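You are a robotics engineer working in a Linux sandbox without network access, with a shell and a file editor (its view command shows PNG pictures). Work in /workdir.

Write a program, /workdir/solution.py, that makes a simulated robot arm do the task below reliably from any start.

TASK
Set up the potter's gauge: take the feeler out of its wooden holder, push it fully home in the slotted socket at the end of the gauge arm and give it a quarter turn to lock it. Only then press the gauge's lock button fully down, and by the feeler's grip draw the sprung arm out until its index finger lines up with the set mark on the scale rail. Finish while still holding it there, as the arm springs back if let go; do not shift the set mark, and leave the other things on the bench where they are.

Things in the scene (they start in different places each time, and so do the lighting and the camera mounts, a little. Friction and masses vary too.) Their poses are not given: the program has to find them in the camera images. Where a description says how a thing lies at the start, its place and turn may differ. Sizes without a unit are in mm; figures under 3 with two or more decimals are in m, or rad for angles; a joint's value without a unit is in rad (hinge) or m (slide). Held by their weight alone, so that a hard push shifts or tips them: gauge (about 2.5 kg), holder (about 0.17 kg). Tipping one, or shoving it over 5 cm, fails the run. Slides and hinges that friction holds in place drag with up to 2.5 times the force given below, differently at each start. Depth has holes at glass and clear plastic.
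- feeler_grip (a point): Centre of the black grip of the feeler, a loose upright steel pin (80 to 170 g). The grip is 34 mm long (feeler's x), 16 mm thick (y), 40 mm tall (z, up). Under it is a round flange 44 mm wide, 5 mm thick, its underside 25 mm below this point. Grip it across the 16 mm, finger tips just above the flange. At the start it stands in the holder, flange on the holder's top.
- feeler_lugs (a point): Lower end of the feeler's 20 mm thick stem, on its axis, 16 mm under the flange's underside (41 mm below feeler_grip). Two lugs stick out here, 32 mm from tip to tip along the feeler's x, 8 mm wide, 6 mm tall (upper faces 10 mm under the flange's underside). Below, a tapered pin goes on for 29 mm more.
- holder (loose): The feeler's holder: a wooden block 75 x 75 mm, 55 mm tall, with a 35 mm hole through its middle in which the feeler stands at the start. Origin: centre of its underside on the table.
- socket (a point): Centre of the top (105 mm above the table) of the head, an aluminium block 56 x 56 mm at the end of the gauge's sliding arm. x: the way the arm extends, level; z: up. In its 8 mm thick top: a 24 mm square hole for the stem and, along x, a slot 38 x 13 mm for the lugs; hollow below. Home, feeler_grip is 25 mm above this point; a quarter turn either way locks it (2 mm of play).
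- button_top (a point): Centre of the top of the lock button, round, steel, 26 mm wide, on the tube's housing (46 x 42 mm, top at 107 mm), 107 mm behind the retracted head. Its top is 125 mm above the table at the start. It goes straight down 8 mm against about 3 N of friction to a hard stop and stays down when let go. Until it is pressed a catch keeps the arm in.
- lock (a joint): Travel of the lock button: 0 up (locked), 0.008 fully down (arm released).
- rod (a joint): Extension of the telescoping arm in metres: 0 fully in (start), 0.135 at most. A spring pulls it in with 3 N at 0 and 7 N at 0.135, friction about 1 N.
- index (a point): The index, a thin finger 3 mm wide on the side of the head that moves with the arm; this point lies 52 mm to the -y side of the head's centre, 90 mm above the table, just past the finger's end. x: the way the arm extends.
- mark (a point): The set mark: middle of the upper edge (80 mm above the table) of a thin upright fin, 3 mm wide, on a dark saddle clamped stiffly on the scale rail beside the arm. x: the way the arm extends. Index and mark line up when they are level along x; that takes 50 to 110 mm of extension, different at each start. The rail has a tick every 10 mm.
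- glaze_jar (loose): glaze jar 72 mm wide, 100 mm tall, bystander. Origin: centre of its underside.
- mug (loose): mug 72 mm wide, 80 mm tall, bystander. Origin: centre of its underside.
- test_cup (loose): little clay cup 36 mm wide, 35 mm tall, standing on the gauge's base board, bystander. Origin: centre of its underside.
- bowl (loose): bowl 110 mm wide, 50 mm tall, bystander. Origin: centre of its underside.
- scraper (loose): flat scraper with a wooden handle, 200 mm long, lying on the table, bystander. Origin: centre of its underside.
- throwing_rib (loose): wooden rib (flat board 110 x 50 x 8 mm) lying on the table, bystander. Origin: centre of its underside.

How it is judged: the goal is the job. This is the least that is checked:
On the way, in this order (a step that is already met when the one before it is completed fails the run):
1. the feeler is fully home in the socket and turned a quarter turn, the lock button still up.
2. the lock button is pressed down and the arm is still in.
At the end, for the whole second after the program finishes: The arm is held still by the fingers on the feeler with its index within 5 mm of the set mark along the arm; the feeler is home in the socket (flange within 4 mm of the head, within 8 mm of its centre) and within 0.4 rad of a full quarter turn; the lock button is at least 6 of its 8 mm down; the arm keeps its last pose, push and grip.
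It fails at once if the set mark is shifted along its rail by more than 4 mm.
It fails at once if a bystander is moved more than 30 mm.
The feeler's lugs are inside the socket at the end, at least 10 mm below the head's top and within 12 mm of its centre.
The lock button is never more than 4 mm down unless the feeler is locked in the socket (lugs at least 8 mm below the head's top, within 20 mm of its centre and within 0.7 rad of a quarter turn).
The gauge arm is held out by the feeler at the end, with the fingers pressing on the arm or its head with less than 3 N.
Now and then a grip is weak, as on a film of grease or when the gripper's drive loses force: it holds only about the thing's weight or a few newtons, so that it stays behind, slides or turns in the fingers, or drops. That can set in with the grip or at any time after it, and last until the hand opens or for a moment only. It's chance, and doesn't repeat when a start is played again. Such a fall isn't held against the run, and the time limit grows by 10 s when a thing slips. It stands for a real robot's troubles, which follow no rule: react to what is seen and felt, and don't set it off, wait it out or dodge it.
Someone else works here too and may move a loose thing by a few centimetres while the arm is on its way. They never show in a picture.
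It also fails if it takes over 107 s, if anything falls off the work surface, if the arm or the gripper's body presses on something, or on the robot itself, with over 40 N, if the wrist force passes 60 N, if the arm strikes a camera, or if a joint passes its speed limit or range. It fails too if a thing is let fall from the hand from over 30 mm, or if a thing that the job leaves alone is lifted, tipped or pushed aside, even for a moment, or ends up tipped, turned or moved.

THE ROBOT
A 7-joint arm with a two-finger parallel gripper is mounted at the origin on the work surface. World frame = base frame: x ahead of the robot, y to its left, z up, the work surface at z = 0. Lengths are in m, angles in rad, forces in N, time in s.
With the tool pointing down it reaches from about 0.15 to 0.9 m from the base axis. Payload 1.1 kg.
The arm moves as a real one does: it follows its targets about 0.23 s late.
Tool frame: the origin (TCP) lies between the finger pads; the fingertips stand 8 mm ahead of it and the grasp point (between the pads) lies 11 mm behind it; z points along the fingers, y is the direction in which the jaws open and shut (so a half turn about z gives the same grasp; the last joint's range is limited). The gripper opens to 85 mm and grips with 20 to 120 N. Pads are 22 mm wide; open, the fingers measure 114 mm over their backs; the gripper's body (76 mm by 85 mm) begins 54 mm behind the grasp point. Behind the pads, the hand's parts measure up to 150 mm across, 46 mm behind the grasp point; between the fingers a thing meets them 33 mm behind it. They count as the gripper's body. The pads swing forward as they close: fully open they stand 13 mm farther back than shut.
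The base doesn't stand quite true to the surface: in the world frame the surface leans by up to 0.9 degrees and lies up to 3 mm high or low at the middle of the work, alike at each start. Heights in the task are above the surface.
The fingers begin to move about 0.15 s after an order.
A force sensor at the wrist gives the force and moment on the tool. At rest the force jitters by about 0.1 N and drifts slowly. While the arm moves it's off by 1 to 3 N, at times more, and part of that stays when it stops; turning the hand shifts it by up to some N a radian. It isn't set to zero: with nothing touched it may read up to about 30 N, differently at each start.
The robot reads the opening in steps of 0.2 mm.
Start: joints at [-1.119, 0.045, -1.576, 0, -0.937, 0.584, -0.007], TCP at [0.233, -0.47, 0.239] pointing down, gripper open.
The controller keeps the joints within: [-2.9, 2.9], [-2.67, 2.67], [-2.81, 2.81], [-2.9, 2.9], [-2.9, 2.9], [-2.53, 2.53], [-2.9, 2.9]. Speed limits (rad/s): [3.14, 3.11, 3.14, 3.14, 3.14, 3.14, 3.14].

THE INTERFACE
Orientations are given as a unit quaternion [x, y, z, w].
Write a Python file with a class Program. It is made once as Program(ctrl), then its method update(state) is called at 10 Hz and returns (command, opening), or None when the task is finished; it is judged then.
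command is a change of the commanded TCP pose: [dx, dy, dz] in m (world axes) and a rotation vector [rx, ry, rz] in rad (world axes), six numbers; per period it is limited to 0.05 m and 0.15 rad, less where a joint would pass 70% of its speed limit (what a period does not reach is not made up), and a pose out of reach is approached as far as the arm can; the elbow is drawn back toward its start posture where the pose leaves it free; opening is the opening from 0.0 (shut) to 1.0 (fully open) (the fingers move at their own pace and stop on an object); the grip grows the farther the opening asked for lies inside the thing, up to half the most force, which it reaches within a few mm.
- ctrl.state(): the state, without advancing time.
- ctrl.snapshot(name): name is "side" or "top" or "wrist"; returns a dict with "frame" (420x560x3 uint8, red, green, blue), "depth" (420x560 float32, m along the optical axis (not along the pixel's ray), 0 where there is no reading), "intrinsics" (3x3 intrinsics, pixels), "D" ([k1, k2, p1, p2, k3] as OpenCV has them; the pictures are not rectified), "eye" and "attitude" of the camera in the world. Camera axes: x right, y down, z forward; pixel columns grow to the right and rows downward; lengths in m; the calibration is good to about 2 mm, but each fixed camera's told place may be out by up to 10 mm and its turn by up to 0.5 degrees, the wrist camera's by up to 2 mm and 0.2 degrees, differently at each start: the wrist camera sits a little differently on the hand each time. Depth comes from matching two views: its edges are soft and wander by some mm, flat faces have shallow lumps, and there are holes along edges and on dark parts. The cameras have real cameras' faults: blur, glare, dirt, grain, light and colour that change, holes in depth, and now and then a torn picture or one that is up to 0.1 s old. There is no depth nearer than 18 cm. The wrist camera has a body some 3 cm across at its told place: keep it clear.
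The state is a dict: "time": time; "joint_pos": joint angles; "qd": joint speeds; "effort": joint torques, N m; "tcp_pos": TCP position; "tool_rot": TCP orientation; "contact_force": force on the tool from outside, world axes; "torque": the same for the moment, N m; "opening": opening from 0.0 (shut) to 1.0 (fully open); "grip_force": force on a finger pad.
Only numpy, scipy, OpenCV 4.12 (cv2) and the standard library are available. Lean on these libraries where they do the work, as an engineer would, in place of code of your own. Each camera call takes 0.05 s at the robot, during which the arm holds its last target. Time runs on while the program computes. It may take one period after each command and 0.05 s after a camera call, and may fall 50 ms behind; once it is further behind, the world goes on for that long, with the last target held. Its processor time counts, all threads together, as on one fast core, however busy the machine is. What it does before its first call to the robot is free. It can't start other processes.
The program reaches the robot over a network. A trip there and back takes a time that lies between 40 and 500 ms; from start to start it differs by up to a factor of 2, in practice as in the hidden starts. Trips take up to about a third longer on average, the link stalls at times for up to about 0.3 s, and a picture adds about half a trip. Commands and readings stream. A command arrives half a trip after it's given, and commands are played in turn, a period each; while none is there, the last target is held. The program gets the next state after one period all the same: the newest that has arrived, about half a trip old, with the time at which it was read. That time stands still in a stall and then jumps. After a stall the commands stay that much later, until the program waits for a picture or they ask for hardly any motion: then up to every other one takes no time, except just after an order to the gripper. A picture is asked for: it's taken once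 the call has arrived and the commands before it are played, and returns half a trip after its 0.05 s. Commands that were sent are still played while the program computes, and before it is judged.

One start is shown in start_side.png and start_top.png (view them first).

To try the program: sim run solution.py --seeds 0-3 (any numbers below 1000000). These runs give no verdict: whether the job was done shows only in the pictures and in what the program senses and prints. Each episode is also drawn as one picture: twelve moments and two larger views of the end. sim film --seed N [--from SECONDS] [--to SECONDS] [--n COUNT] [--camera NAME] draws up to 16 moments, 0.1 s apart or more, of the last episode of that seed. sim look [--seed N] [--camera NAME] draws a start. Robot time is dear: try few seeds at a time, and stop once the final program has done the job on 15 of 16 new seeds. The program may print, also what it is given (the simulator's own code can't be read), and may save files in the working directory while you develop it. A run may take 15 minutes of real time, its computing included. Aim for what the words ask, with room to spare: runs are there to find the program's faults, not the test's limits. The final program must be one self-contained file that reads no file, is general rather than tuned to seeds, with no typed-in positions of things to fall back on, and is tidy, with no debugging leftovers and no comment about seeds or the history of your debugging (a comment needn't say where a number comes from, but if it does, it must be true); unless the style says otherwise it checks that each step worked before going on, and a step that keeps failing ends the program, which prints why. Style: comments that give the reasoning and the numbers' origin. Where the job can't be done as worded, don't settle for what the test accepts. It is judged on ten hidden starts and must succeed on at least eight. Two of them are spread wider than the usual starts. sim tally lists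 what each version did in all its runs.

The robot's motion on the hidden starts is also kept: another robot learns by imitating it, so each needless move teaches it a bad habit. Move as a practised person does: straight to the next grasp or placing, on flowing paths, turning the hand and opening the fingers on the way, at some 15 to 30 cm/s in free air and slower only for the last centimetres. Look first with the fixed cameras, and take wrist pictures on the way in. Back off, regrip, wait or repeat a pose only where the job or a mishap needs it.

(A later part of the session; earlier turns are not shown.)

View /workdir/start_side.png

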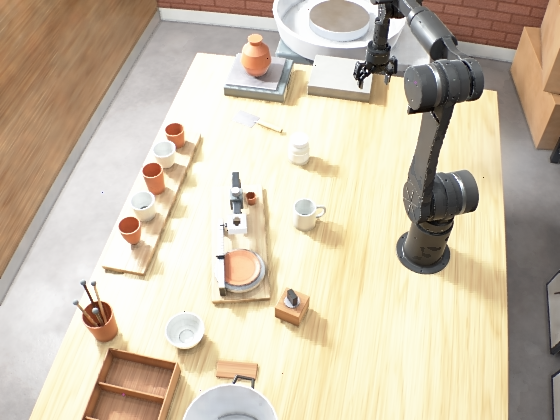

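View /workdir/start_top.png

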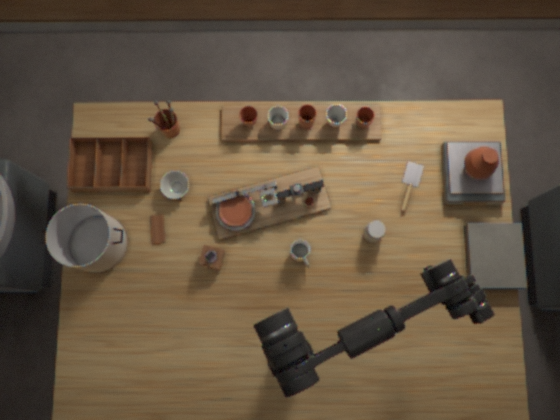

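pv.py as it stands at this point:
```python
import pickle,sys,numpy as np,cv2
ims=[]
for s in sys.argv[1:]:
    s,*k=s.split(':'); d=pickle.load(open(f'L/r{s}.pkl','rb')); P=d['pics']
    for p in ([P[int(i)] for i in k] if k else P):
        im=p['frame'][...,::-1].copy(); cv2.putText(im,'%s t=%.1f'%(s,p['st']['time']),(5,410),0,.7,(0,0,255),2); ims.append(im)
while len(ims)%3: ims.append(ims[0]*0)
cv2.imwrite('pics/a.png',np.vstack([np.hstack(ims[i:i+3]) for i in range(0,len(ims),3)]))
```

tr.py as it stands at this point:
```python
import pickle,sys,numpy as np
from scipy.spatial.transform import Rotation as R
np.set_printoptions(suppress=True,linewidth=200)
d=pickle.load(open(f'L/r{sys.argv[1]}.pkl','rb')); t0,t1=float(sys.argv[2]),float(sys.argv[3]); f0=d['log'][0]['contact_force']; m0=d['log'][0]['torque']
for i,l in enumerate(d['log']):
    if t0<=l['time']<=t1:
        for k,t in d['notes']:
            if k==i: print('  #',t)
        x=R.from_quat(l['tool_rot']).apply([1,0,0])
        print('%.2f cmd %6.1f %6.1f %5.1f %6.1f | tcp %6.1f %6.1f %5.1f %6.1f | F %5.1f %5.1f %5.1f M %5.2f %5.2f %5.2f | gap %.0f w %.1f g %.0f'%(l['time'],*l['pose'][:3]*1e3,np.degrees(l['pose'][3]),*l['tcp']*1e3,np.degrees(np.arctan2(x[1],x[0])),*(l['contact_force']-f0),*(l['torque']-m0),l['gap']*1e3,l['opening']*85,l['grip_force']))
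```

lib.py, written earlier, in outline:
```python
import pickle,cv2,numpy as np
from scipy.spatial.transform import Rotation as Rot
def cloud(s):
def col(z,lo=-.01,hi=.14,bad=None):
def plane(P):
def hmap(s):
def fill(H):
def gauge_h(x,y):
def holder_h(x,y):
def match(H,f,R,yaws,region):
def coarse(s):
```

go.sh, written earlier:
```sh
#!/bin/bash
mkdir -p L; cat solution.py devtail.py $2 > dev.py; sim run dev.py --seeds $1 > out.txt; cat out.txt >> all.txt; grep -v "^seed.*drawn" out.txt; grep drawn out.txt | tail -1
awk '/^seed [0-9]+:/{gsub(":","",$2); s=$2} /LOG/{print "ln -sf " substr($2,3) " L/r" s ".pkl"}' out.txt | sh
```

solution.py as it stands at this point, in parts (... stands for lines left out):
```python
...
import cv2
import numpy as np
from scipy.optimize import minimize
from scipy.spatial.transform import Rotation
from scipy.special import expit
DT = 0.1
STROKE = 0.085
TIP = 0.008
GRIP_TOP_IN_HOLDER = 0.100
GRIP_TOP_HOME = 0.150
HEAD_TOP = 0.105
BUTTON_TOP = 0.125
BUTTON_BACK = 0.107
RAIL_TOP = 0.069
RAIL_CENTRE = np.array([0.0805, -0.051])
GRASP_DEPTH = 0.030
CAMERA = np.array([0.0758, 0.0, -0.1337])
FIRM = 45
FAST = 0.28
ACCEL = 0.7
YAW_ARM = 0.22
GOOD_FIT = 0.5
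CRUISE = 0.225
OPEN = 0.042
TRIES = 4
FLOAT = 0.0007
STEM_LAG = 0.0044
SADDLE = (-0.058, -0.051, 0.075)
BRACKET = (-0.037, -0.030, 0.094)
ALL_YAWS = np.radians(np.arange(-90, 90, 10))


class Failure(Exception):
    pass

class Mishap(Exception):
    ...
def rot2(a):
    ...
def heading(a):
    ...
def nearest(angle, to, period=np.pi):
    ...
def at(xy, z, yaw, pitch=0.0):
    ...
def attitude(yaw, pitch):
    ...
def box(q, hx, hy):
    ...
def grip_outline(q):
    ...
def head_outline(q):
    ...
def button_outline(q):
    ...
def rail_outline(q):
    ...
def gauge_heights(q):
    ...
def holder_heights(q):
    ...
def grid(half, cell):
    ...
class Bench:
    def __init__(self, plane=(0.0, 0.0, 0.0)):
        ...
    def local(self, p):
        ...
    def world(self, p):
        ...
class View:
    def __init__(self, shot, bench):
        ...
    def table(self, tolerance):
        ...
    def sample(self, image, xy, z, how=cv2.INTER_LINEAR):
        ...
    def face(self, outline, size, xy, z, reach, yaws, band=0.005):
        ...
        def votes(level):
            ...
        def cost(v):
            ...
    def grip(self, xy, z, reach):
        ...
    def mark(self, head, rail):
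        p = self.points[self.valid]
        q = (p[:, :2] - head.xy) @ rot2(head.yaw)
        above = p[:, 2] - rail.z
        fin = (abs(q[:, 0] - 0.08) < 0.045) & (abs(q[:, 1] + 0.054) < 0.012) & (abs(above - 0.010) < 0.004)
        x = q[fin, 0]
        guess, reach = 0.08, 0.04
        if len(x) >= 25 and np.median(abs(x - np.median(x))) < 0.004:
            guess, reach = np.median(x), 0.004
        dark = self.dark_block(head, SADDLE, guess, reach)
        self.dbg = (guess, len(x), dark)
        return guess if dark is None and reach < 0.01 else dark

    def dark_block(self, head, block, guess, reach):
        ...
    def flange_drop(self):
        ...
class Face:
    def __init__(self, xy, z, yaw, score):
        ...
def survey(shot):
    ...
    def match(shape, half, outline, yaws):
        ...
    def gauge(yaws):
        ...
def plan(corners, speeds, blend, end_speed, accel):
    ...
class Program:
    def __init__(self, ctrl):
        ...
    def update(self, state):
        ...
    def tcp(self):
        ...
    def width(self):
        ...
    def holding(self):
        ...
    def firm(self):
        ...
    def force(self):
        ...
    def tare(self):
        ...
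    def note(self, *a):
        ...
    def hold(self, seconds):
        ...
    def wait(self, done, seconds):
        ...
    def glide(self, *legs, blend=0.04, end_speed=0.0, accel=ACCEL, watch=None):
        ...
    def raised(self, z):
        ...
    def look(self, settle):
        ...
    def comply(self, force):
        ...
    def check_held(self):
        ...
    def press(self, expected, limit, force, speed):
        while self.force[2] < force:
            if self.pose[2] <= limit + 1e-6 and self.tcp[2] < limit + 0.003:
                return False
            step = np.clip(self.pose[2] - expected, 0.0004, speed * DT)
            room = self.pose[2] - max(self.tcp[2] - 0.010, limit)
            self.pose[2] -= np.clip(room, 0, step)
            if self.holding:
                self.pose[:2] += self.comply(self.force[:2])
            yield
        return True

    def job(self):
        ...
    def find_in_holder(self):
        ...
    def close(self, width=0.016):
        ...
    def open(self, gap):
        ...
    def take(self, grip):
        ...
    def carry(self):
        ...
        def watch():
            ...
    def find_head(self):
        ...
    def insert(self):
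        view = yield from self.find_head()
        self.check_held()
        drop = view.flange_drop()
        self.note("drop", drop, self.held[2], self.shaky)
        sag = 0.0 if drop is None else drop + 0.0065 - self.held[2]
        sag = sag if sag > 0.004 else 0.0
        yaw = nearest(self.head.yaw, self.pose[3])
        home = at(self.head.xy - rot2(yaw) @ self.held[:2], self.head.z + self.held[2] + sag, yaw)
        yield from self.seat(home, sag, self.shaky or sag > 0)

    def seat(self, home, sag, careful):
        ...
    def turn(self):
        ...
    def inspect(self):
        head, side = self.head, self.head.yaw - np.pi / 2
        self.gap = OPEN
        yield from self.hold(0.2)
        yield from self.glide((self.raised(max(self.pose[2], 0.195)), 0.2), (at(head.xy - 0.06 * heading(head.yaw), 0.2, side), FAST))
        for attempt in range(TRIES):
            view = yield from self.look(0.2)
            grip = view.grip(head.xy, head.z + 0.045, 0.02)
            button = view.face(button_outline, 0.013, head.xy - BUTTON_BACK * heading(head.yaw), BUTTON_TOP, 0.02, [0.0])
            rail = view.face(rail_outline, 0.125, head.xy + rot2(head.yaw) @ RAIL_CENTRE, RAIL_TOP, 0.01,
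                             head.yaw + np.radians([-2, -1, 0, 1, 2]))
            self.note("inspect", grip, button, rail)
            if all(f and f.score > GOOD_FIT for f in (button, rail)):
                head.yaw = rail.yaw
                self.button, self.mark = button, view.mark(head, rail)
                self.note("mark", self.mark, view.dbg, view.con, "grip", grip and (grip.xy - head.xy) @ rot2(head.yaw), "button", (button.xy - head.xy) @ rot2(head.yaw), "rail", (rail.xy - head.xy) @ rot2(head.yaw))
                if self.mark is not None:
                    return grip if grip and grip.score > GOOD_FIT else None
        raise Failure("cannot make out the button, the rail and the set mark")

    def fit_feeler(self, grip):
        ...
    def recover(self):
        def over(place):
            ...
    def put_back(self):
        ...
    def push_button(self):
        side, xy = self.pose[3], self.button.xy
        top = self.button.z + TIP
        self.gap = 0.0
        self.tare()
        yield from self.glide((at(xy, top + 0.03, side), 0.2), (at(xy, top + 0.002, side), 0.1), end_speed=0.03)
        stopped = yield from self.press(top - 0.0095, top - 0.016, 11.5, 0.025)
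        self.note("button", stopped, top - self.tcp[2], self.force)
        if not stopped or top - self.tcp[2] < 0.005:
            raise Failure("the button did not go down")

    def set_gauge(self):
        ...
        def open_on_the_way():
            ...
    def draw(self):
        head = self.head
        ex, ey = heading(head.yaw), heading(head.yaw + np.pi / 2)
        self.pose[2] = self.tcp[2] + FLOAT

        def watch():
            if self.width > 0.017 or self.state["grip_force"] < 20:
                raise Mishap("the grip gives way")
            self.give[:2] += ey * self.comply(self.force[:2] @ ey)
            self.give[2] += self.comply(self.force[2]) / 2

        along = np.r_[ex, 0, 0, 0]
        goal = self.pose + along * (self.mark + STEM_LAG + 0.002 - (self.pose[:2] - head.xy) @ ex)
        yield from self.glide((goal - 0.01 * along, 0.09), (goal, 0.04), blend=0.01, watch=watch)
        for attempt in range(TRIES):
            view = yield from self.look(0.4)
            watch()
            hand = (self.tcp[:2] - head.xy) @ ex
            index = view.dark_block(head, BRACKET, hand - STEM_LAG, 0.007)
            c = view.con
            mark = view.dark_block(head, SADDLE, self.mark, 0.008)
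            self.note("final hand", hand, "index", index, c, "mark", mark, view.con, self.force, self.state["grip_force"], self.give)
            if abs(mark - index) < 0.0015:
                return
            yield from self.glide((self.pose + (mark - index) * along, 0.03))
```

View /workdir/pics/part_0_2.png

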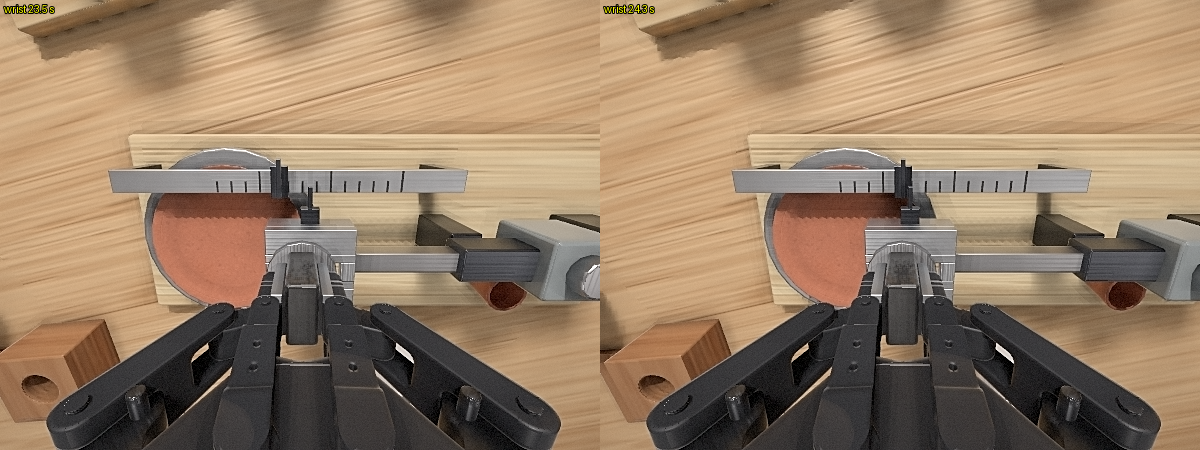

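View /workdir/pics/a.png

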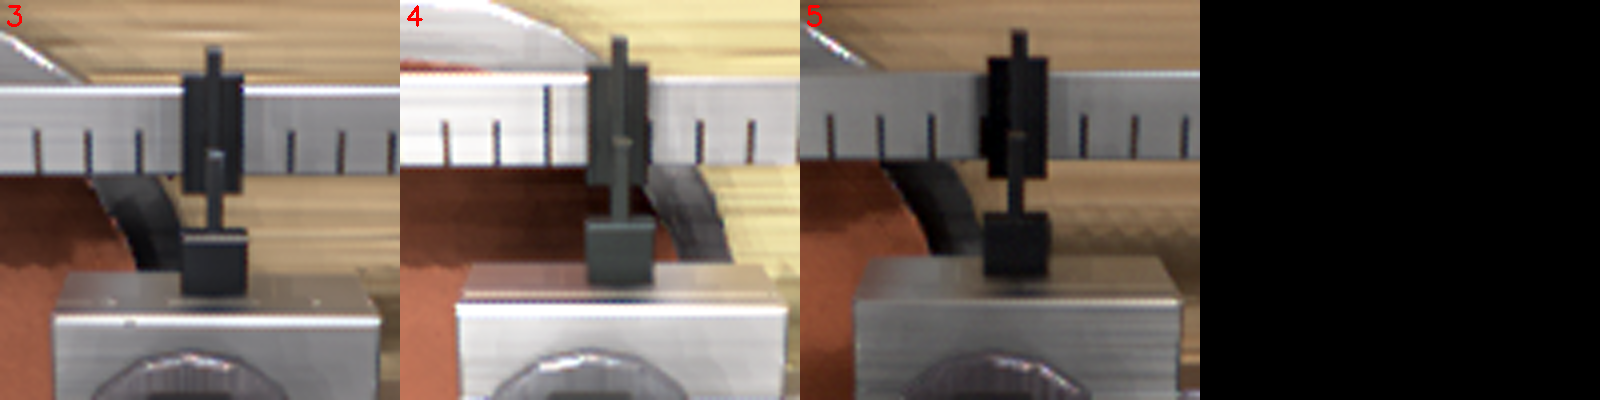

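```bash
cd /workdir; python3 - <<'E'
s=open('solution.py').read()
def rep(a,b):
    global s
    assert a in s,a
    s=s.replace(a,b)
rep("GRASP_DEPTH = 0.030","GRASP_DEPTH = 0.029")
rep("STEM_LAG = 0.0044","INDEX_LAG = 0.0055")
rep("BRACKET = (-0.037, -0.030, 0.094)","BRACKET = (-0.034, -0.028, 0.094)")
rep("drop + 0.0065 - self.held[2]","drop + 0.003 - self.held[2]")
rep('''        guess, reach = 0.08, 0.04
        if len(x) >= 25 and np.median(abs(x - np.median(x))) < 0.004:
            guess, reach = np.median(x), 0.004
        dark = self.dark_block(head, SADDLE, guess, reach)
        self.dbg = (guess, len(x), dark)
        return guess if dark is None and reach < 0.01 else dark
''','''        if len(x) >= 25 and np.median(abs(x - np.median(x))) < 0.004:
            return np.median(x)
        return self.dark_block(head, SADDLE, 0.08, 0.04)
''')
rep("view.dbg, view.con, ","")
rep("self.mark + STEM_LAG + 0.002","self.mark + INDEX_LAG + 0.0025")
rep("hand - STEM_LAG","hand - INDEX_LAG")
rep('''            if abs(mark - index) < 0.0015:
                return
''','''            index = hand - INDEX_LAG if index is None else index
            mark = self.mark if mark is None else mark
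            if abs(mark - index) < 0.002:
                return
''')
rep('''        while self.force[2] < force:
''','''        self.last_free = last = self.tcp[2]
        while self.force[2] < force:
            if self.force[2] < 2:
                self.last_free = self.tcp[2]
            sinking, last = (last - self.tcp[2]) / DT, self.tcp[2]
            lead = 0.010 + 0.5 * np.clip(sinking - speed, 0, 0.1)
''')
rep("self.pose[2] - max(self.tcp[2] - 0.010, limit)","self.pose[2] - max(self.tcp[2] - lead, limit)")
rep("self.last_free = last = self.tcp[2]","self.last_free, last = self.tcp[2], self.tcp[2] + 0.005")
rep('''top - self.tcp[2], self.force)
        if not stopped or top - self.tcp[2] < 0.005:''','''top - self.tcp[2], self.last_free - self.tcp[2], self.force)
        if not stopped or self.last_free - self.tcp[2] < 0.006:''')
rep("(at(xy, top + 0.002, side), 0.1), end_speed=0.03)","(at(xy, top + 0.004, side), 0.1), end_speed=0.03)")
rep("self.press(top - 0.0095, top - 0.016, 11.5, 0.025)","self.press(top - 0.0085, top - 0.016, 11.5, 0.022)")
open('solution.py','w').write(s)
E
cat > inj_drop.py <<'E'

_P2 = Program
class Program(_P2):
    "dev only: let the feeler go once, somewhere along the carry"
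    def carry(s):
        rng=np.random.default_rng(); first=not hasattr(s,'dropped'); s.dropped=True
        d0=np.linalg.norm(s.pose[:2]-s.head.xy); frac=rng.uniform(.15,.9); s.loose=0
        for _ in super().carry():
            if first and np.linalg.norm(s.pose[:2]-s.head.xy)<d0*frac: first=False; s.loose=4; s.note('INJECT',frac)
            yield
    def update(s,st):
        r=super().update(st)
        if r is not None and getattr(s,'loose',0)>0:
            s.loose-=1; return r[0],0.022/STROKE
        return r
E
./go.sh 8-15 inj_drop.py | grep -v -E "survey|closed|held"; python3 pv.py 8:-2 9:-2 10:-2 11:-2 12:-2 13:-2 14:-2 15:-2
```

View /workdir/pics/a.png

```text
seed 8: ran (13.31 s, 0.29 s of it while the program computed)
  peaks (forces smoothed over 0.04 s; joint_speed as a share of its limit): {'wrist_N': 13.14, 'joint_speed': 0.24}
  printed:
    3.1 grip [479.0 -235.6 z99.5 yaw-8.0 s0.808]
    7.4 INJECT 0.3077
    8.8 head [588.9 50.8 z104.6 yaw99.6 s0.769]
    Recovering: the feeler slipped out of the fingers
    Gave up: lost
    LOG L/14200336_20495.pkl
seed 9: ran (10.97 s, 0.29 s of it while the program computed)
  peaks (forces smoothed over 0.04 s; joint_speed as a share of its limit): {'wrist_N': 12.15, 'joint_speed': 0.18}
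  printed:
    2.5 grip [383.7 -299.0 z100.0 yaw4.3 s0.795]
    6.1 INJECT 0.5989
    Recovering: the feeler slipped out of the fingers
    Gave up: lost
    LOG L/15922969_20496.pkl
seed 10: ran (11.0 s, 0.28 s of it while the program computed)
  peaks (forces smoothed over 0.04 s; joint_speed as a share of its limit): {'wrist_N': 8.98, 'joint_speed': 0.17}
  printed:
    2.8 grip [522.9 -367.8 z99.9 yaw2.3 s0.769]
    5.9 INJECT 0.7923
    Recovering: the feeler slipped out of the fingers
    Gave up: lost
    LOG L/13863426_20493.pkl
seed 11: ran (28.05 s, 0.35 s of it while the program computed)
  peaks (forces smoothed over 0.04 s; joint_speed as a share of its limit): {'wrist_N': 14.66, 'joint_speed': 0.37}
  printed:
    2.3 grip [350.5 -423.4 z99.7 yaw-17.5 s0.811]
    Recovering: the grip is weak
    7.7 grip [350.0 -425.2 z99.7 yaw-16.2 s0.783]
    13.6 head [582.3 90.7 z105.9 yaw73.2 s0.809]
    13.6 drop 0.0160 0.0184 False
    16.7 seat True -0.0000 [-1.6586 -0.3214  7.4533] [ 0.0005 -0.0003]
    20.0 inspect [583.2 88.9 z150.7 yaw-15.5 s0.735] [550.6 -10.6 z125.6 yaw0.0 s0.865] [653.6 152.6 z70.0 yaw73.2 s0.837]
    20.0 mark 0.0581 grip [-0.0015 -0.0014] button [-0.1062  0.001 ] rail [ 0.0799 -0.0503]
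    22.0 button True 0.0069 0.0095 [-1.7335  1.9401 12.0697]
    25.8 final hand 0.0630 index 0.0565 0.3824 mark 0.0591 0.7816 [-3.2907 -5.4568  5.0883] 58.7551 [0.     0.     0.0011 0.     0.    ]
    26.7 final hand 0.0656 index 0.0591 0.3816 mark 0.0591 0.7085 [-3.5791 -5.6502  5.0248] 58.7557 [0.     0.     0.0001 0.     0.    ]
    LOG L/15127486_20494.pkl
seed 12: ran (11.02 s, 0.27 s of it while the program computed)
  peaks (forces smoothed over 0.04 s; joint_speed as a share of its limit): {'wrist_N': 10.63, 'joint_speed': 0.25}
  printed:
    2.5 grip [378.4 -429.4 z99.7 yaw-14.9 s0.692]
    6.2 INJECT 0.6433
    Recovering: the feeler slipped out of the fingers
    Gave up: lost
    LOG L/14805349_21032.pkl
seed 13: ran (14.72 s, 0.34 s of it while the program computed)
  peaks (forces smoothed over 0.04 s; joint_speed as a share of its limit): {'wrist_N': 9.46, 'joint_speed': 0.36}
  printed:
    3.0 grip [565.3 -244.7 z99.7 yaw4.5 s0.778]
    6.8 INJECT 0.4307
    8.3 head [604.1 49.5 z104.7 yaw95.1 s0.808]
    Recovering: the feeler slipped out of the fingers
    11.6 inspect None [613.7 -58.5 z121.8 yaw0.0 s0.760] [648.9 130.9 z68.7 yaw94.8 s0.816]
    11.6 mark 0.0736 grip None button [-0.1084 -0.0006] rail [ 0.0774 -0.0515]
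    Gave up: lost
    LOG L/16609519_21088.pkl
seed 14: ran (14.16 s, 0.38 s of it while the program computed)
  peaks (forces smoothed over 0.04 s; joint_speed as a share of its limit): {'wrist_N': 9.55, 'joint_speed': 0.4}
  printed:
    2.5 grip [388.4 -407.4 z100.0 yaw-65.5 s0.813]
    6.8 INJECT 0.5181
    Recovering: the feeler slipped out of the fingers
    11.0 inspect None [545.2 -189.7 z124.2 yaw0.0 s0.863] [557.4 3.3 z68.2 yaw101.7 s0.819]
    11.0 mark 0.0806 grip None button [-0.1135  0.0054] rail [ 0.073  -0.0457]
    Gave up: lost
    LOG L/17052536_21139.pkl
seed 15: ran (17.96 s, 0.32 s of it while the program computed)
  peaks (forces smoothed over 0.04 s; joint_speed as a share of its limit): {'wrist_N': 9.72, 'joint_speed': 0.36}
  printed:
    4.8 grip [440.3 342.2 z99.9 yaw66.9 s0.821]
    9.2 INJECT 0.4574
    10.9 head [522.4 61.0 z106.5 yaw74.0 s0.826]
    Recovering: the feeler slipped out of the fingers
    14.4 inspect None [496.2 -40.7 z126.7 yaw0.0 s0.871] [597.5 123.3 z70.9 yaw73.7 s0.816]
    14.4 mark 0.0849 grip None button [-0.105  -0.0035] rail [ 0.0809 -0.0546]
    Gave up: lost
    LOG L/17393662_21617.pkl
8 run
seed 15 drawn, picture: /workdir/pics/film_43_15.png
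```

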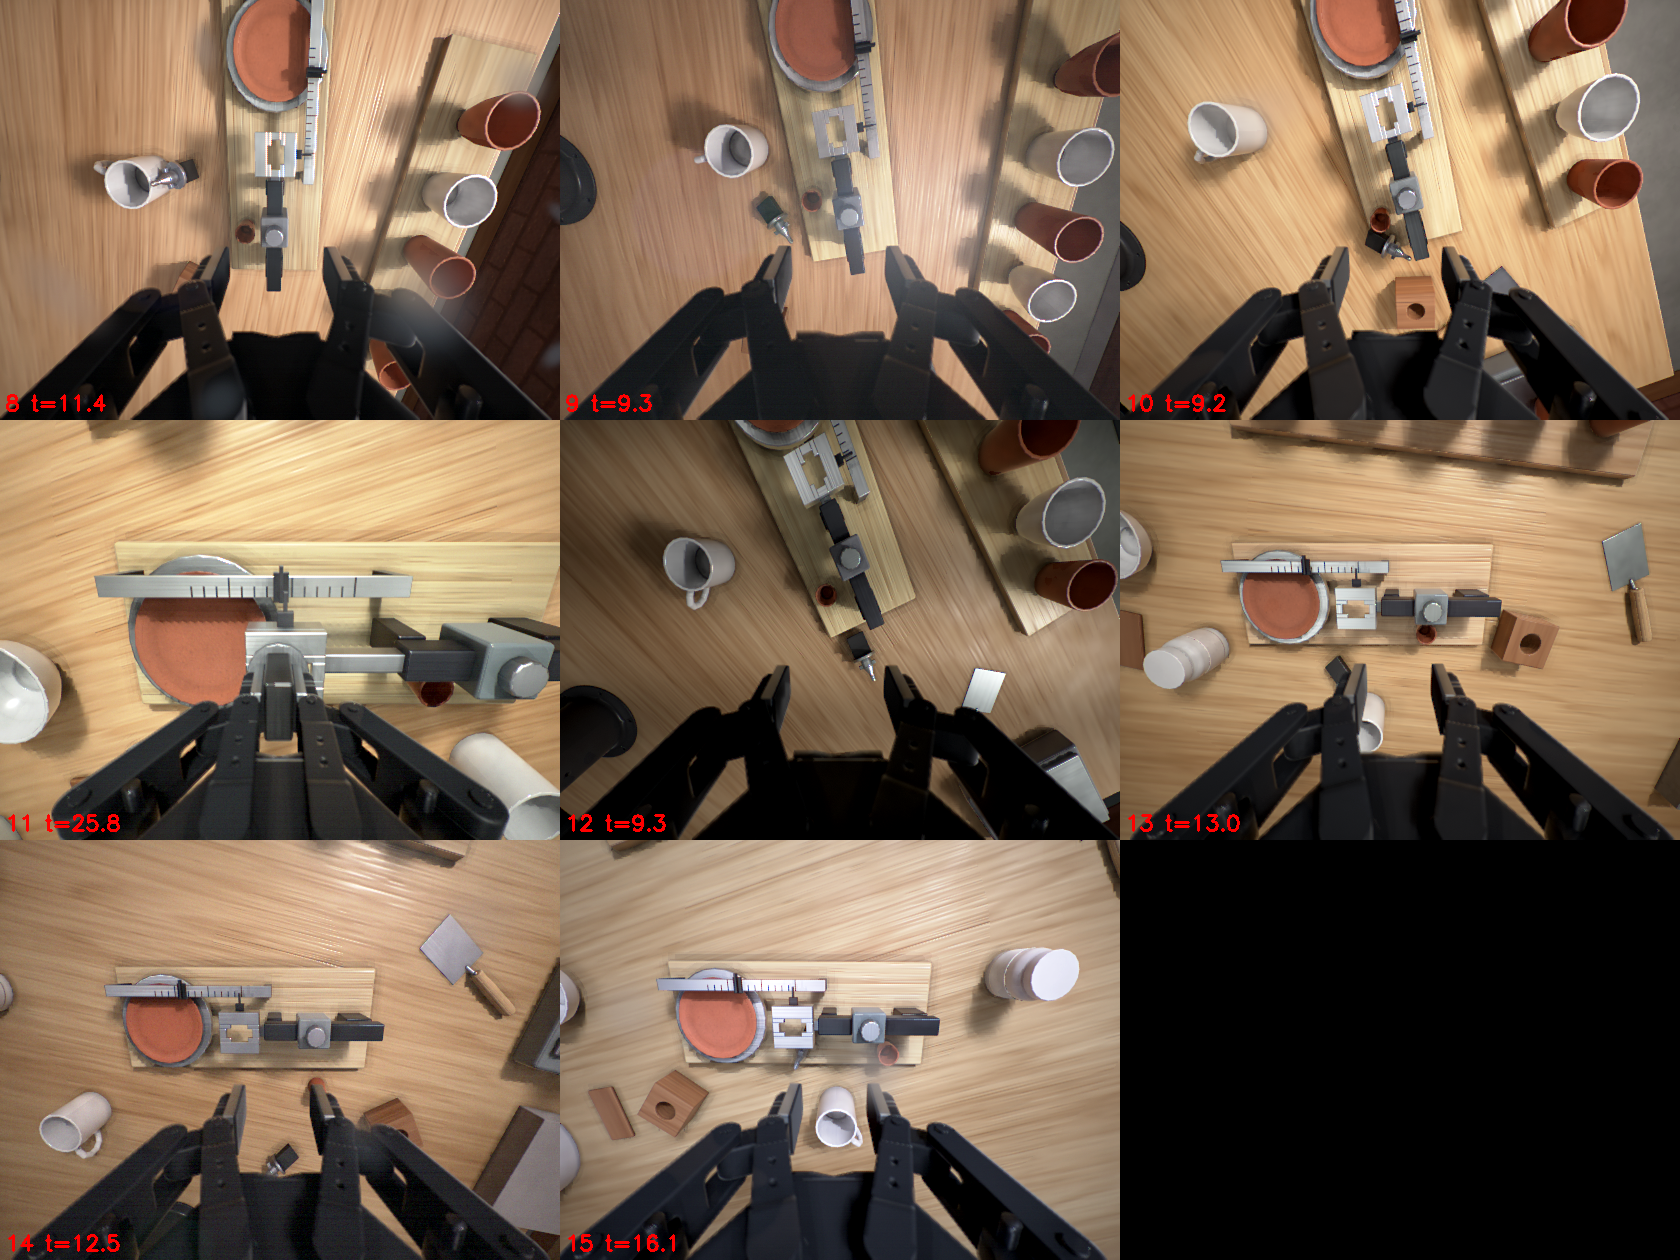

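```bash
cd /workdir; cat > weak.py <<'E'
import pickle,glob,numpy as np,os
n=0
names={os.readlink(f):f for f in glob.glob('L/r*.pkl')}
for f in sorted(glob.glob('L/[0-9]*.pkl'),key=os.path.getmtime):
    d=pickle.load(open(f,'rb')); L=d['log']; t0=None; out=[]; k=0
    inj=any('INJECT' in t for _,t in d['notes'])
    for l in L:
        w=l['opening']*85; held=l['gap']==0 and 13<w<24
        if t0 is None and held and l['grip_force']>5: t0=l['time']; ev=[]; k+=1; n+=1
        if t0 is not None:
            if l['gap']!=0 or w<13 or l is L[-1]:
                ev=[e for e in ev if e[0]>.05]
                if len(ev)>1: out.append('grip%d(%.1fs): weak %.1f..%.1f min %.0f med %.0f'%(k,l['time']-t0,ev[0][0],ev[-1][0],min(e[1] for e in ev),np.median([e[1] for e in ev])))
                t0=None
            elif l['grip_force']<50: ev.append((l['time']-t0,l['grip_force']))
    if out: print(f,names.get(f[2:],''),'INJ' if inj else '',out)
print(n,'grips',len(glob.glob('L/[0-9]*.pkl')),'runs')
E
python3 weak.py; python3 tr.py 11 3.8 9.5 | cut -c1-150
```

```text
L/14549030_9625.pkl L/r0.pkl  ['grip2(3.4s): weak 0.3..1.9 min 2 med 3']
L/13972088_9624.pkl L/r1.pkl  ['grip1(11.0s): weak 0.7..10.9 min 27 med 29']
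L/14109507_11526.pkl L/r2.pkl  ['grip1(10.2s): weak 0.3..10.1 min 13 med 17']
L/15922969_20496.pkl L/r9.pkl INJ ['grip1(2.7s): weak 2.3..2.6 min 0 med 0']
L/13863426_20493.pkl L/r10.pkl INJ ['grip1(2.3s): weak 1.8..2.2 min 0 med 0']
L/14200336_20495.pkl L/r8.pkl INJ ['grip1(3.4s): weak 3.0..3.3 min 0 med 0']
L/14805349_21032.pkl L/r12.pkl INJ ['grip1(2.8s): weak 2.3..2.7 min 0 med 0']
L/16609519_21088.pkl L/r13.pkl INJ ['grip1(2.9s): weak 2.5..2.8 min 0 med 0']
L/15127486_20494.pkl L/r11.pkl  ['grip1(1.6s): weak 0.3..1.5 min 4 med 5']
L/17052536_21139.pkl L/r14.pkl INJ ['grip1(2.5s): weak 2.1..2.4 min 0 med 0']
L/17393662_21617.pkl L/r15.pkl INJ ['grip1(2.6s): weak 2.2..2.5 min 0 med 0']
26 grips 19 runs
3.88 cmd  350.5 -423.4  70.7  -17.5 | tcp  350.3 -423.4  76.7  -17.4 | F   0.4   0.5  -0.5 M -0.08  0.03  0.16 | gap 0 w 41.9 g 0
3.98 cmd  350.5 -423.4  70.7  -17.5 | tcp  350.5 -423.6  73.9  -17.4 | F   0.3   0.2   0.1 M -0.08  0.03  0.14 | gap 0 w 30.0 g 0
4.08 cmd  350.5 -423.4  70.7  -17.5 | tcp  350.7 -423.8  72.9  -17.4 | F  -2.0  -0.4  20.5 M  0.10  0.33  0.16 | gap 0 w 15.3 g 43
  # 4.2 closed 0.0153 60.0009
  # 4.2 held [-0.0005  0.      0.0182]
4.18 cmd  350.5 -423.4  73.8  -17.5 | tcp  350.8 -424.0  73.0  -17.5 | F  -1.2   2.1  10.6 M  0.38  0.30  0.15 | gap 0 w 15.3 g 60
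4.28 cmd  350.5 -423.4  79.4  -17.5 | tcp  350.8 -424.1  72.9  -17.5 | F   0.6  -0.1   5.4 M  0.12  0.01  0.15 | gap 0 w 15.3 g 59
4.38 cmd  350.5 -423.4  79.4  -17.5 | tcp  350.9 -424.1  72.7  -17.5 | F   0.2   0.6   1.8 M  0.08  0.02  0.14 | gap 0 w 15.8 g 14
4.48 cmd  350.5 -423.4  79.4  -17.5 | tcp  350.9 -424.1  72.3  -17.5 | F   0.1  -0.2   0.2 M -0.12  0.04  0.14 | gap 0 w 15.8 g 5
4.58 cmd  351.0 -423.5  79.4  -17.5 | tcp  350.9 -424.1  72.3  -17.5 | F   0.1  -0.4   0.2 M -0.11  0.02  0.15 | gap 0 w 15.8 g 5
4.68 cmd  351.0 -423.5  76.9  -17.5 | tcp  350.4 -423.5  72.4  -17.5 | F   0.4  -0.3  -0.6 M -0.11  0.02  0.16 | gap 0 w 15.8 g 5
4.78 cmd  351.0 -423.5  74.4  -17.5 | tcp  349.4 -422.1  74.0  -17.4 | F  -0.0   0.2  -0.6 M -0.10  0.05  0.16 | gap 0 w 15.8 g 4
4.88 cmd  351.0 -423.5  73.0  -17.5 | tcp  349.9 -422.6  76.5  -17.4 | F   0.3   0.1  -0.1 M -0.06  0.04  0.15 | gap 0 w 15.8 g 4
4.98 cmd  351.0 -423.5  72.6  -17.5 | tcp  350.6 -423.4  78.0  -17.4 | F   0.2  -0.3  -0.2 M -0.05  0.07  0.16 | gap 0 w 15.8 g 4
5.08 cmd  351.0 -423.5  72.2  -17.5 | tcp  350.7 -423.5  78.1  -17.5 | F  -0.1  -0.1   0.2 M -0.05  0.09  0.14 | gap 0 w 15.8 g 4
5.18 cmd  351.0 -423.5  71.8  -17.5 | tcp  350.8 -423.5  78.1  -17.5 | F  -0.1   0.0   0.1 M -0.05  0.08  0.14 | gap 0 w 15.8 g 5
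5.28 cmd  351.0 -423.5  71.4  -17.5 | tcp  350.8 -423.6  78.1  -17.5 | F  -0.0   0.4   0.6 M  0.03  0.06  0.16 | gap 0 w 15.8 g 5
5.38 cmd  351.0 -423.5  71.0  -17.5 | tcp  351.6 -424.5  77.3  -17.5 | F   0.1   0.5   0.7 M  0.03  0.02  0.15 | gap 0 w 15.8 g 5
5.48 cmd  351.0 -423.5  71.0  -17.5 | tcp  352.0 -425.0  76.1  -17.5 | F   0.3   0.5   0.4 M  0.01  0.05  0.15 | gap 0 w 15.8 g 5
5.58 cmd  351.0 -423.5  71.0  -17.5 | tcp  352.1 -425.0  74.9  -17.5 | F  -0.0  -0.3   0.7 M -0.09  0.04  0.16 | gap 0 w 15.8 g 5
5.68 cmd  351.0 -423.5  71.0  -17.5 | tcp  351.8 -424.7  73.6  -17.5 | F   0.0  -0.6   0.3 M -0.15  0.04  0.12 | gap 60 w 15.8 g 6
5.78 cmd  351.0 -423.5  71.0  -17.5 | tcp  351.5 -424.3  72.7  -17.5 | F   0.0  -0.7   0.4 M -0.15  0.05  0.15 | gap 60 w 15.8 g 6
5.88 cmd  351.0 -423.5  71.0  -17.5 | tcp  351.3 -424.1  72.1  -17.5 | F   0.4  -0.7   0.5 M -0.13  0.04  0.13 | gap 60 w 15.8 g 5
5.98 cmd  351.0 -423.5  71.0  -17.5 | tcp  351.2 -424.0  71.9  -17.5 | F   0.1  -0.5   0.5 M -0.12  0.04  0.16 | gap 60 w 15.8 g 5
6.08 cmd  351.0 -423.5  71.0  -17.5 | tcp  351.1 -423.8  71.7  -17.5 | F   0.0  -0.1   0.3 M -0.08  0.05  0.15 | gap 60 w 27.9 g 0
6.18 cmd  351.0 -423.5  71.0  -17.5 | tcp  351.1 -423.7  71.6  -17.5 | F   0.1  -0.1   0.1 M -0.07  0.03  0.16 | gap 60 w 42.8 g 0
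6.28 cmd  351.0 -423.5  74.3  -17.5 | tcp  351.1 -423.7  71.6  -17.5 | F   0.2  -0.1   0.1 M -0.09  0.06  0.14 | gap 60 w 57.5 g 0
6.38 cmd  351.0 -423.5  84.3  -17.5 | tcp  351.1 -423.7  71.6  -17.5 | F   0.1  -0.0   0.1 M -0.08  0.06  0.13 | gap 60 w 60.0 g 0
6.48 cmd  351.0 -423.5 101.0  -17.5 | tcp  351.1 -423.7  71.6  -17.5 | F   0.1  -0.0   0.1 M -0.08  0.05  0.14 | gap 60 w 60.0 g 0
6.58 cmd  351.0 -423.5 120.5  -17.5 | tcp  351.1 -423.7  71.6  -17.5 | F   0.0  -0.1   0.1 M -0.07  0.04  0.17 | gap 60 w 60.0 g 0
6.68 cmd  349.5 -423.0 140.0  -17.5 | tcp  351.0 -423.7  71.6  -17.5 | F   0.3  -0.1  -0.3 M -0.09  0.06  0.14 | gap 60 w 60.0 g 0
6.78 cmd  342.9 -421.0 158.4  -17.5 | tcp  349.4 -421.8  75.8  -17.5 | F   0.3   0.4  -1.5 M -0.06  0.07  0.16 | gap 60 w 60.0 g 0
6.88 cmd  329.4 -416.7 166.4  -17.5 | tcp  349.7 -422.4  89.1  -17.5 | F   0.7  -0.0   0.2 M -0.07  0.02  0.15 | gap 60 w 60.0 g 0
6.98 cmd  320.2 -413.8 169.1  -17.5 | tcp  350.8 -423.7 107.3  -17.5 | F   1.3  -0.7   0.0 M -0.10  0.03  0.15 | gap 60 w 60.0 g 0
7.08 cmd  317.1 -412.9 170.0  -17.5 | tcp  350.5 -423.7 126.5  -17.4 | F   0.2  -0.1   0.3 M -0.10  0.04  0.15 | gap 60 w 60.0 g 0
7.18 cmd  317.1 -412.9 170.0  -17.5 | tcp  347.0 -422.0 144.2  -17.3 | F  -0.5  -0.3   0.6 M -0.08  0.02  0.16 | gap 60 w 60.0 g 0
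7.28 cmd  317.1 -412.9 170.0  -17.5 | tcp  339.3 -420.6 158.4  -17.3 | F   0.6   0.1   1.1 M -0.09  0.03  0.14 | gap 60 w 60.0 g 0
  # 7.7 grip [350.0 -425.2 z99.7 yaw-16.2 s0.783]
7.38 cmd  318.9 -413.5 167.4  -17.4 | tcp  318.7 -414.0 170.1  -17.4 | F  -0.2   0.3  -0.5 M -0.06  0.05  0.14 | gap 42 w 60.0 g 0
7.77 cmd  324.3 -415.5 159.5  -17.2 | tcp  317.9 -413.6 170.2  -17.5 | F   0.2  -0.2   0.2 M -0.07  0.03  0.14 | gap 42 w 60.0 g 0
7.87 cmd  333.2 -418.9 146.4  -16.8 | tcp  317.6 -413.4 170.3  -17.4 | F   0.2  -0.2  -0.0 M -0.09  0.05  0.14 | gap 42 w 60.0 g 0
7.97 cmd  342.7 -422.4 130.7  -16.5 | tcp  317.5 -413.3 170.3  -17.4 | F   0.2   0.0   0.0 M -0.07  0.06  0.15 | gap 42 w 60.0 g 0
8.07 cmd  347.3 -424.1 118.0  -16.3 | tcp  317.5 -413.3 169.8  -17.4 | F  -0.3  -0.1   0.5 M -0.06  0.08  0.13 | gap 42 w 46.9 g 0
8.17 cmd  349.4 -424.9 106.7  -16.2 | tcp  320.3 -414.7 164.4  -17.3 | F   0.4  -0.1   0.6 M -0.07  0.08  0.15 | gap 42 w 41.9 g 0
8.27 cmd  350.0 -425.2  95.2  -16.2 | tcp  326.8 -416.8 152.8  -17.1 | F   0.2  -0.8   0.1 M -0.10  0.05  0.14 | gap 42 w 41.9 g 0
8.37 cmd  350.0 -425.2  83.6  -16.2 | tcp  334.2 -418.9 139.1  -16.8 | F  -0.0  -0.9   0.5 M -0.10  0.03  0.13 | gap 42 w 41.9 g 0
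8.47 cmd  350.0 -425.2  74.0  -16.2 | tcp  340.9 -421.5 126.8  -16.5 | F   0.6   0.2  -0.3 M -0.08  0.05  0.15 | gap 42 w 41.9 g 0
8.57 cmd  350.0 -425.2  70.7  -16.2 | tcp  346.2 -424.4 116.6  -16.3 | F   0.4  -0.9  -0.1 M -0.09  0.03  0.16 | gap 42 w 41.9 g 0
8.67 cmd  350.0 -425.2  70.7  -16.2 | tcp  349.9 -427.0 106.9  -16.3 | F   0.7  -0.4   1.1 M -0.11  0.03  0.14 | gap 0 w 41.9 g 0
8.77 cmd  350.0 -425.2  70.7  -16.2 | tcp  350.5 -426.7  95.0  -16.2 | F  -0.1   0.1   0.3 M -0.08  0.03  0.13 | gap 0 w 41.9 g 0
8.87 cmd  350.0 -425.2  70.7  -16.2 | tcp  350.1 -425.9  84.3  -16.2 | F   0.9  -0.3   0.4 M -0.07  0.04  0.15 | gap 0 w 41.9 g 0
8.97 cmd  350.0 -425.2  70.7  -16.2 | tcp  349.9 -425.5  77.4  -16.2 | F  -0.1  -0.1  -0.5 M -0.08  0.03  0.15 | gap 0 w 41.9 g 0
9.07 cmd  350.0 -425.2  70.7  -16.2 | tcp  350.1 -425.6  74.2  -16.2 | F  -0.0  -0.2   0.1 M -0.11  0.06  0.14 | gap 0 w 30.0 g 0
9.17 cmd  350.0 -425.2  70.7  -16.2 | tcp  350.2 -425.7  73.1  -16.2 | F  -1.2   1.6  21.4 M  0.17  0.23  0.15 | gap 0 w 15.3 g 42
  # 9.3 closed 0.0153 59.8749
  # 9.3 held [-0.0005  0.      0.0184]
9.27 cmd  350.0 -425.2  73.8  -16.2 | tcp  350.4 -425.8  73.2  -16.2 | F  -2.0   1.6  11.5 M  0.30  0.45  0.13 | gap 0 w 15.3 g 60
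9.37 cmd  350.0 -425.2  79.4  -16.2 | tcp  350.4 -425.8  73.2  -16.2 | F  -2.0   1.6  11.7 M  0.29  0.45  0.15 | gap 0 w 15.3 g 60
9.47 cmd  350.0 -425.2  86.2  -16.2 | tcp  350.4 -425.8  73.2  -16.2 | F  -2.0   1.6  11.5 M  0.32  0.45  0.14 | gap 0 w 15.3 g 60
```

```bash
cd /workdir; cat > v11.py <<'E'
from solution import *
import pickle,re
from lib import col
ims=[]
for s,(u,v) in {9:(215,218),10:(268,243),12:(300,235),14:(283,320)}.items():
    d=pickle.load(open(f'L/r{s}.pkl','rb')); p=d['pics'][-2]; V=View(p,Bench())
    a=p['frame'][v-35:v+35,u-35:u+35,::-1].astype(float); a=(255*(a/a.max())**.6).astype(np.uint8)
    ims.append(cv2.resize(np.vstack([a,col(V.points[...,2],0,.07,~V.valid)[v-35:v+35,u-35:u+35]]),None,fx=6,fy=6,interpolation=cv2.INTER_CUBIC))
cv2.imwrite('pics/a.png',np.hstack(ims))
for s in range(16):
    try: d=pickle.load(open(f'L/r{s}.pkl','rb'))
    except: continue
    y=float(re.search('yaw(-?[0-9.]+)',[t for _,t in d['notes'] if ' grip [' in t][0]).group(1))
    p=d['pics'][0]; g,h=survey(p); V=View(p,Bench()); V=View(p,Bench(V.table(.006)))
    q=grid(.03,.001); r=np.linalg.norm(q,axis=-1)
    H=V.sample(np.where(V.valid,V.points[...,2],0),h.xy+q,.09)/np.maximum(V.sample(V.valid,h.xy+q,.09),1e-3)
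    out=[]
    for w in (np.clip(H-.07,0,1)*(r<.028),):
        c=(q*w[...,None]).sum((0,1))/w.sum(); e=(q-c).reshape(-1,2); C=(e*w.reshape(-1,1)).T@e
        out.append(np.degrees(.5*np.arctan2(2*C[0,1],C[0,0]-C[1,1])))
    print(s,y,np.round(out),round(h.score,4))
E
python3 v11.py
```

View /workdir/pics/a.png

```text
0 -32.1 [-29.] 0.0106
1 -19.8 [-15.] 0.0071
2 -30.8 [-30.] 0.0081
3 2.1 [10.] 0.008
4 -5.6 [-7.] 0.0079
5 -36.7 [-54.] 0.0089
6 1.1 [-2.] 0.0088
7 32.9 [39.] 0.0101
8 -8.0 [1.] 0.0088
9 4.3 [-13.] 0.0096
10 2.3 [-2.] 0.0091
11 -17.5 [-27.] 0.0073
12 -14.9 [-17.] 0.0098
13 4.5 [15.] 0.0093
14 -65.5 [-71.] 0.0107
15 66.9 [66.] 0.0095
```

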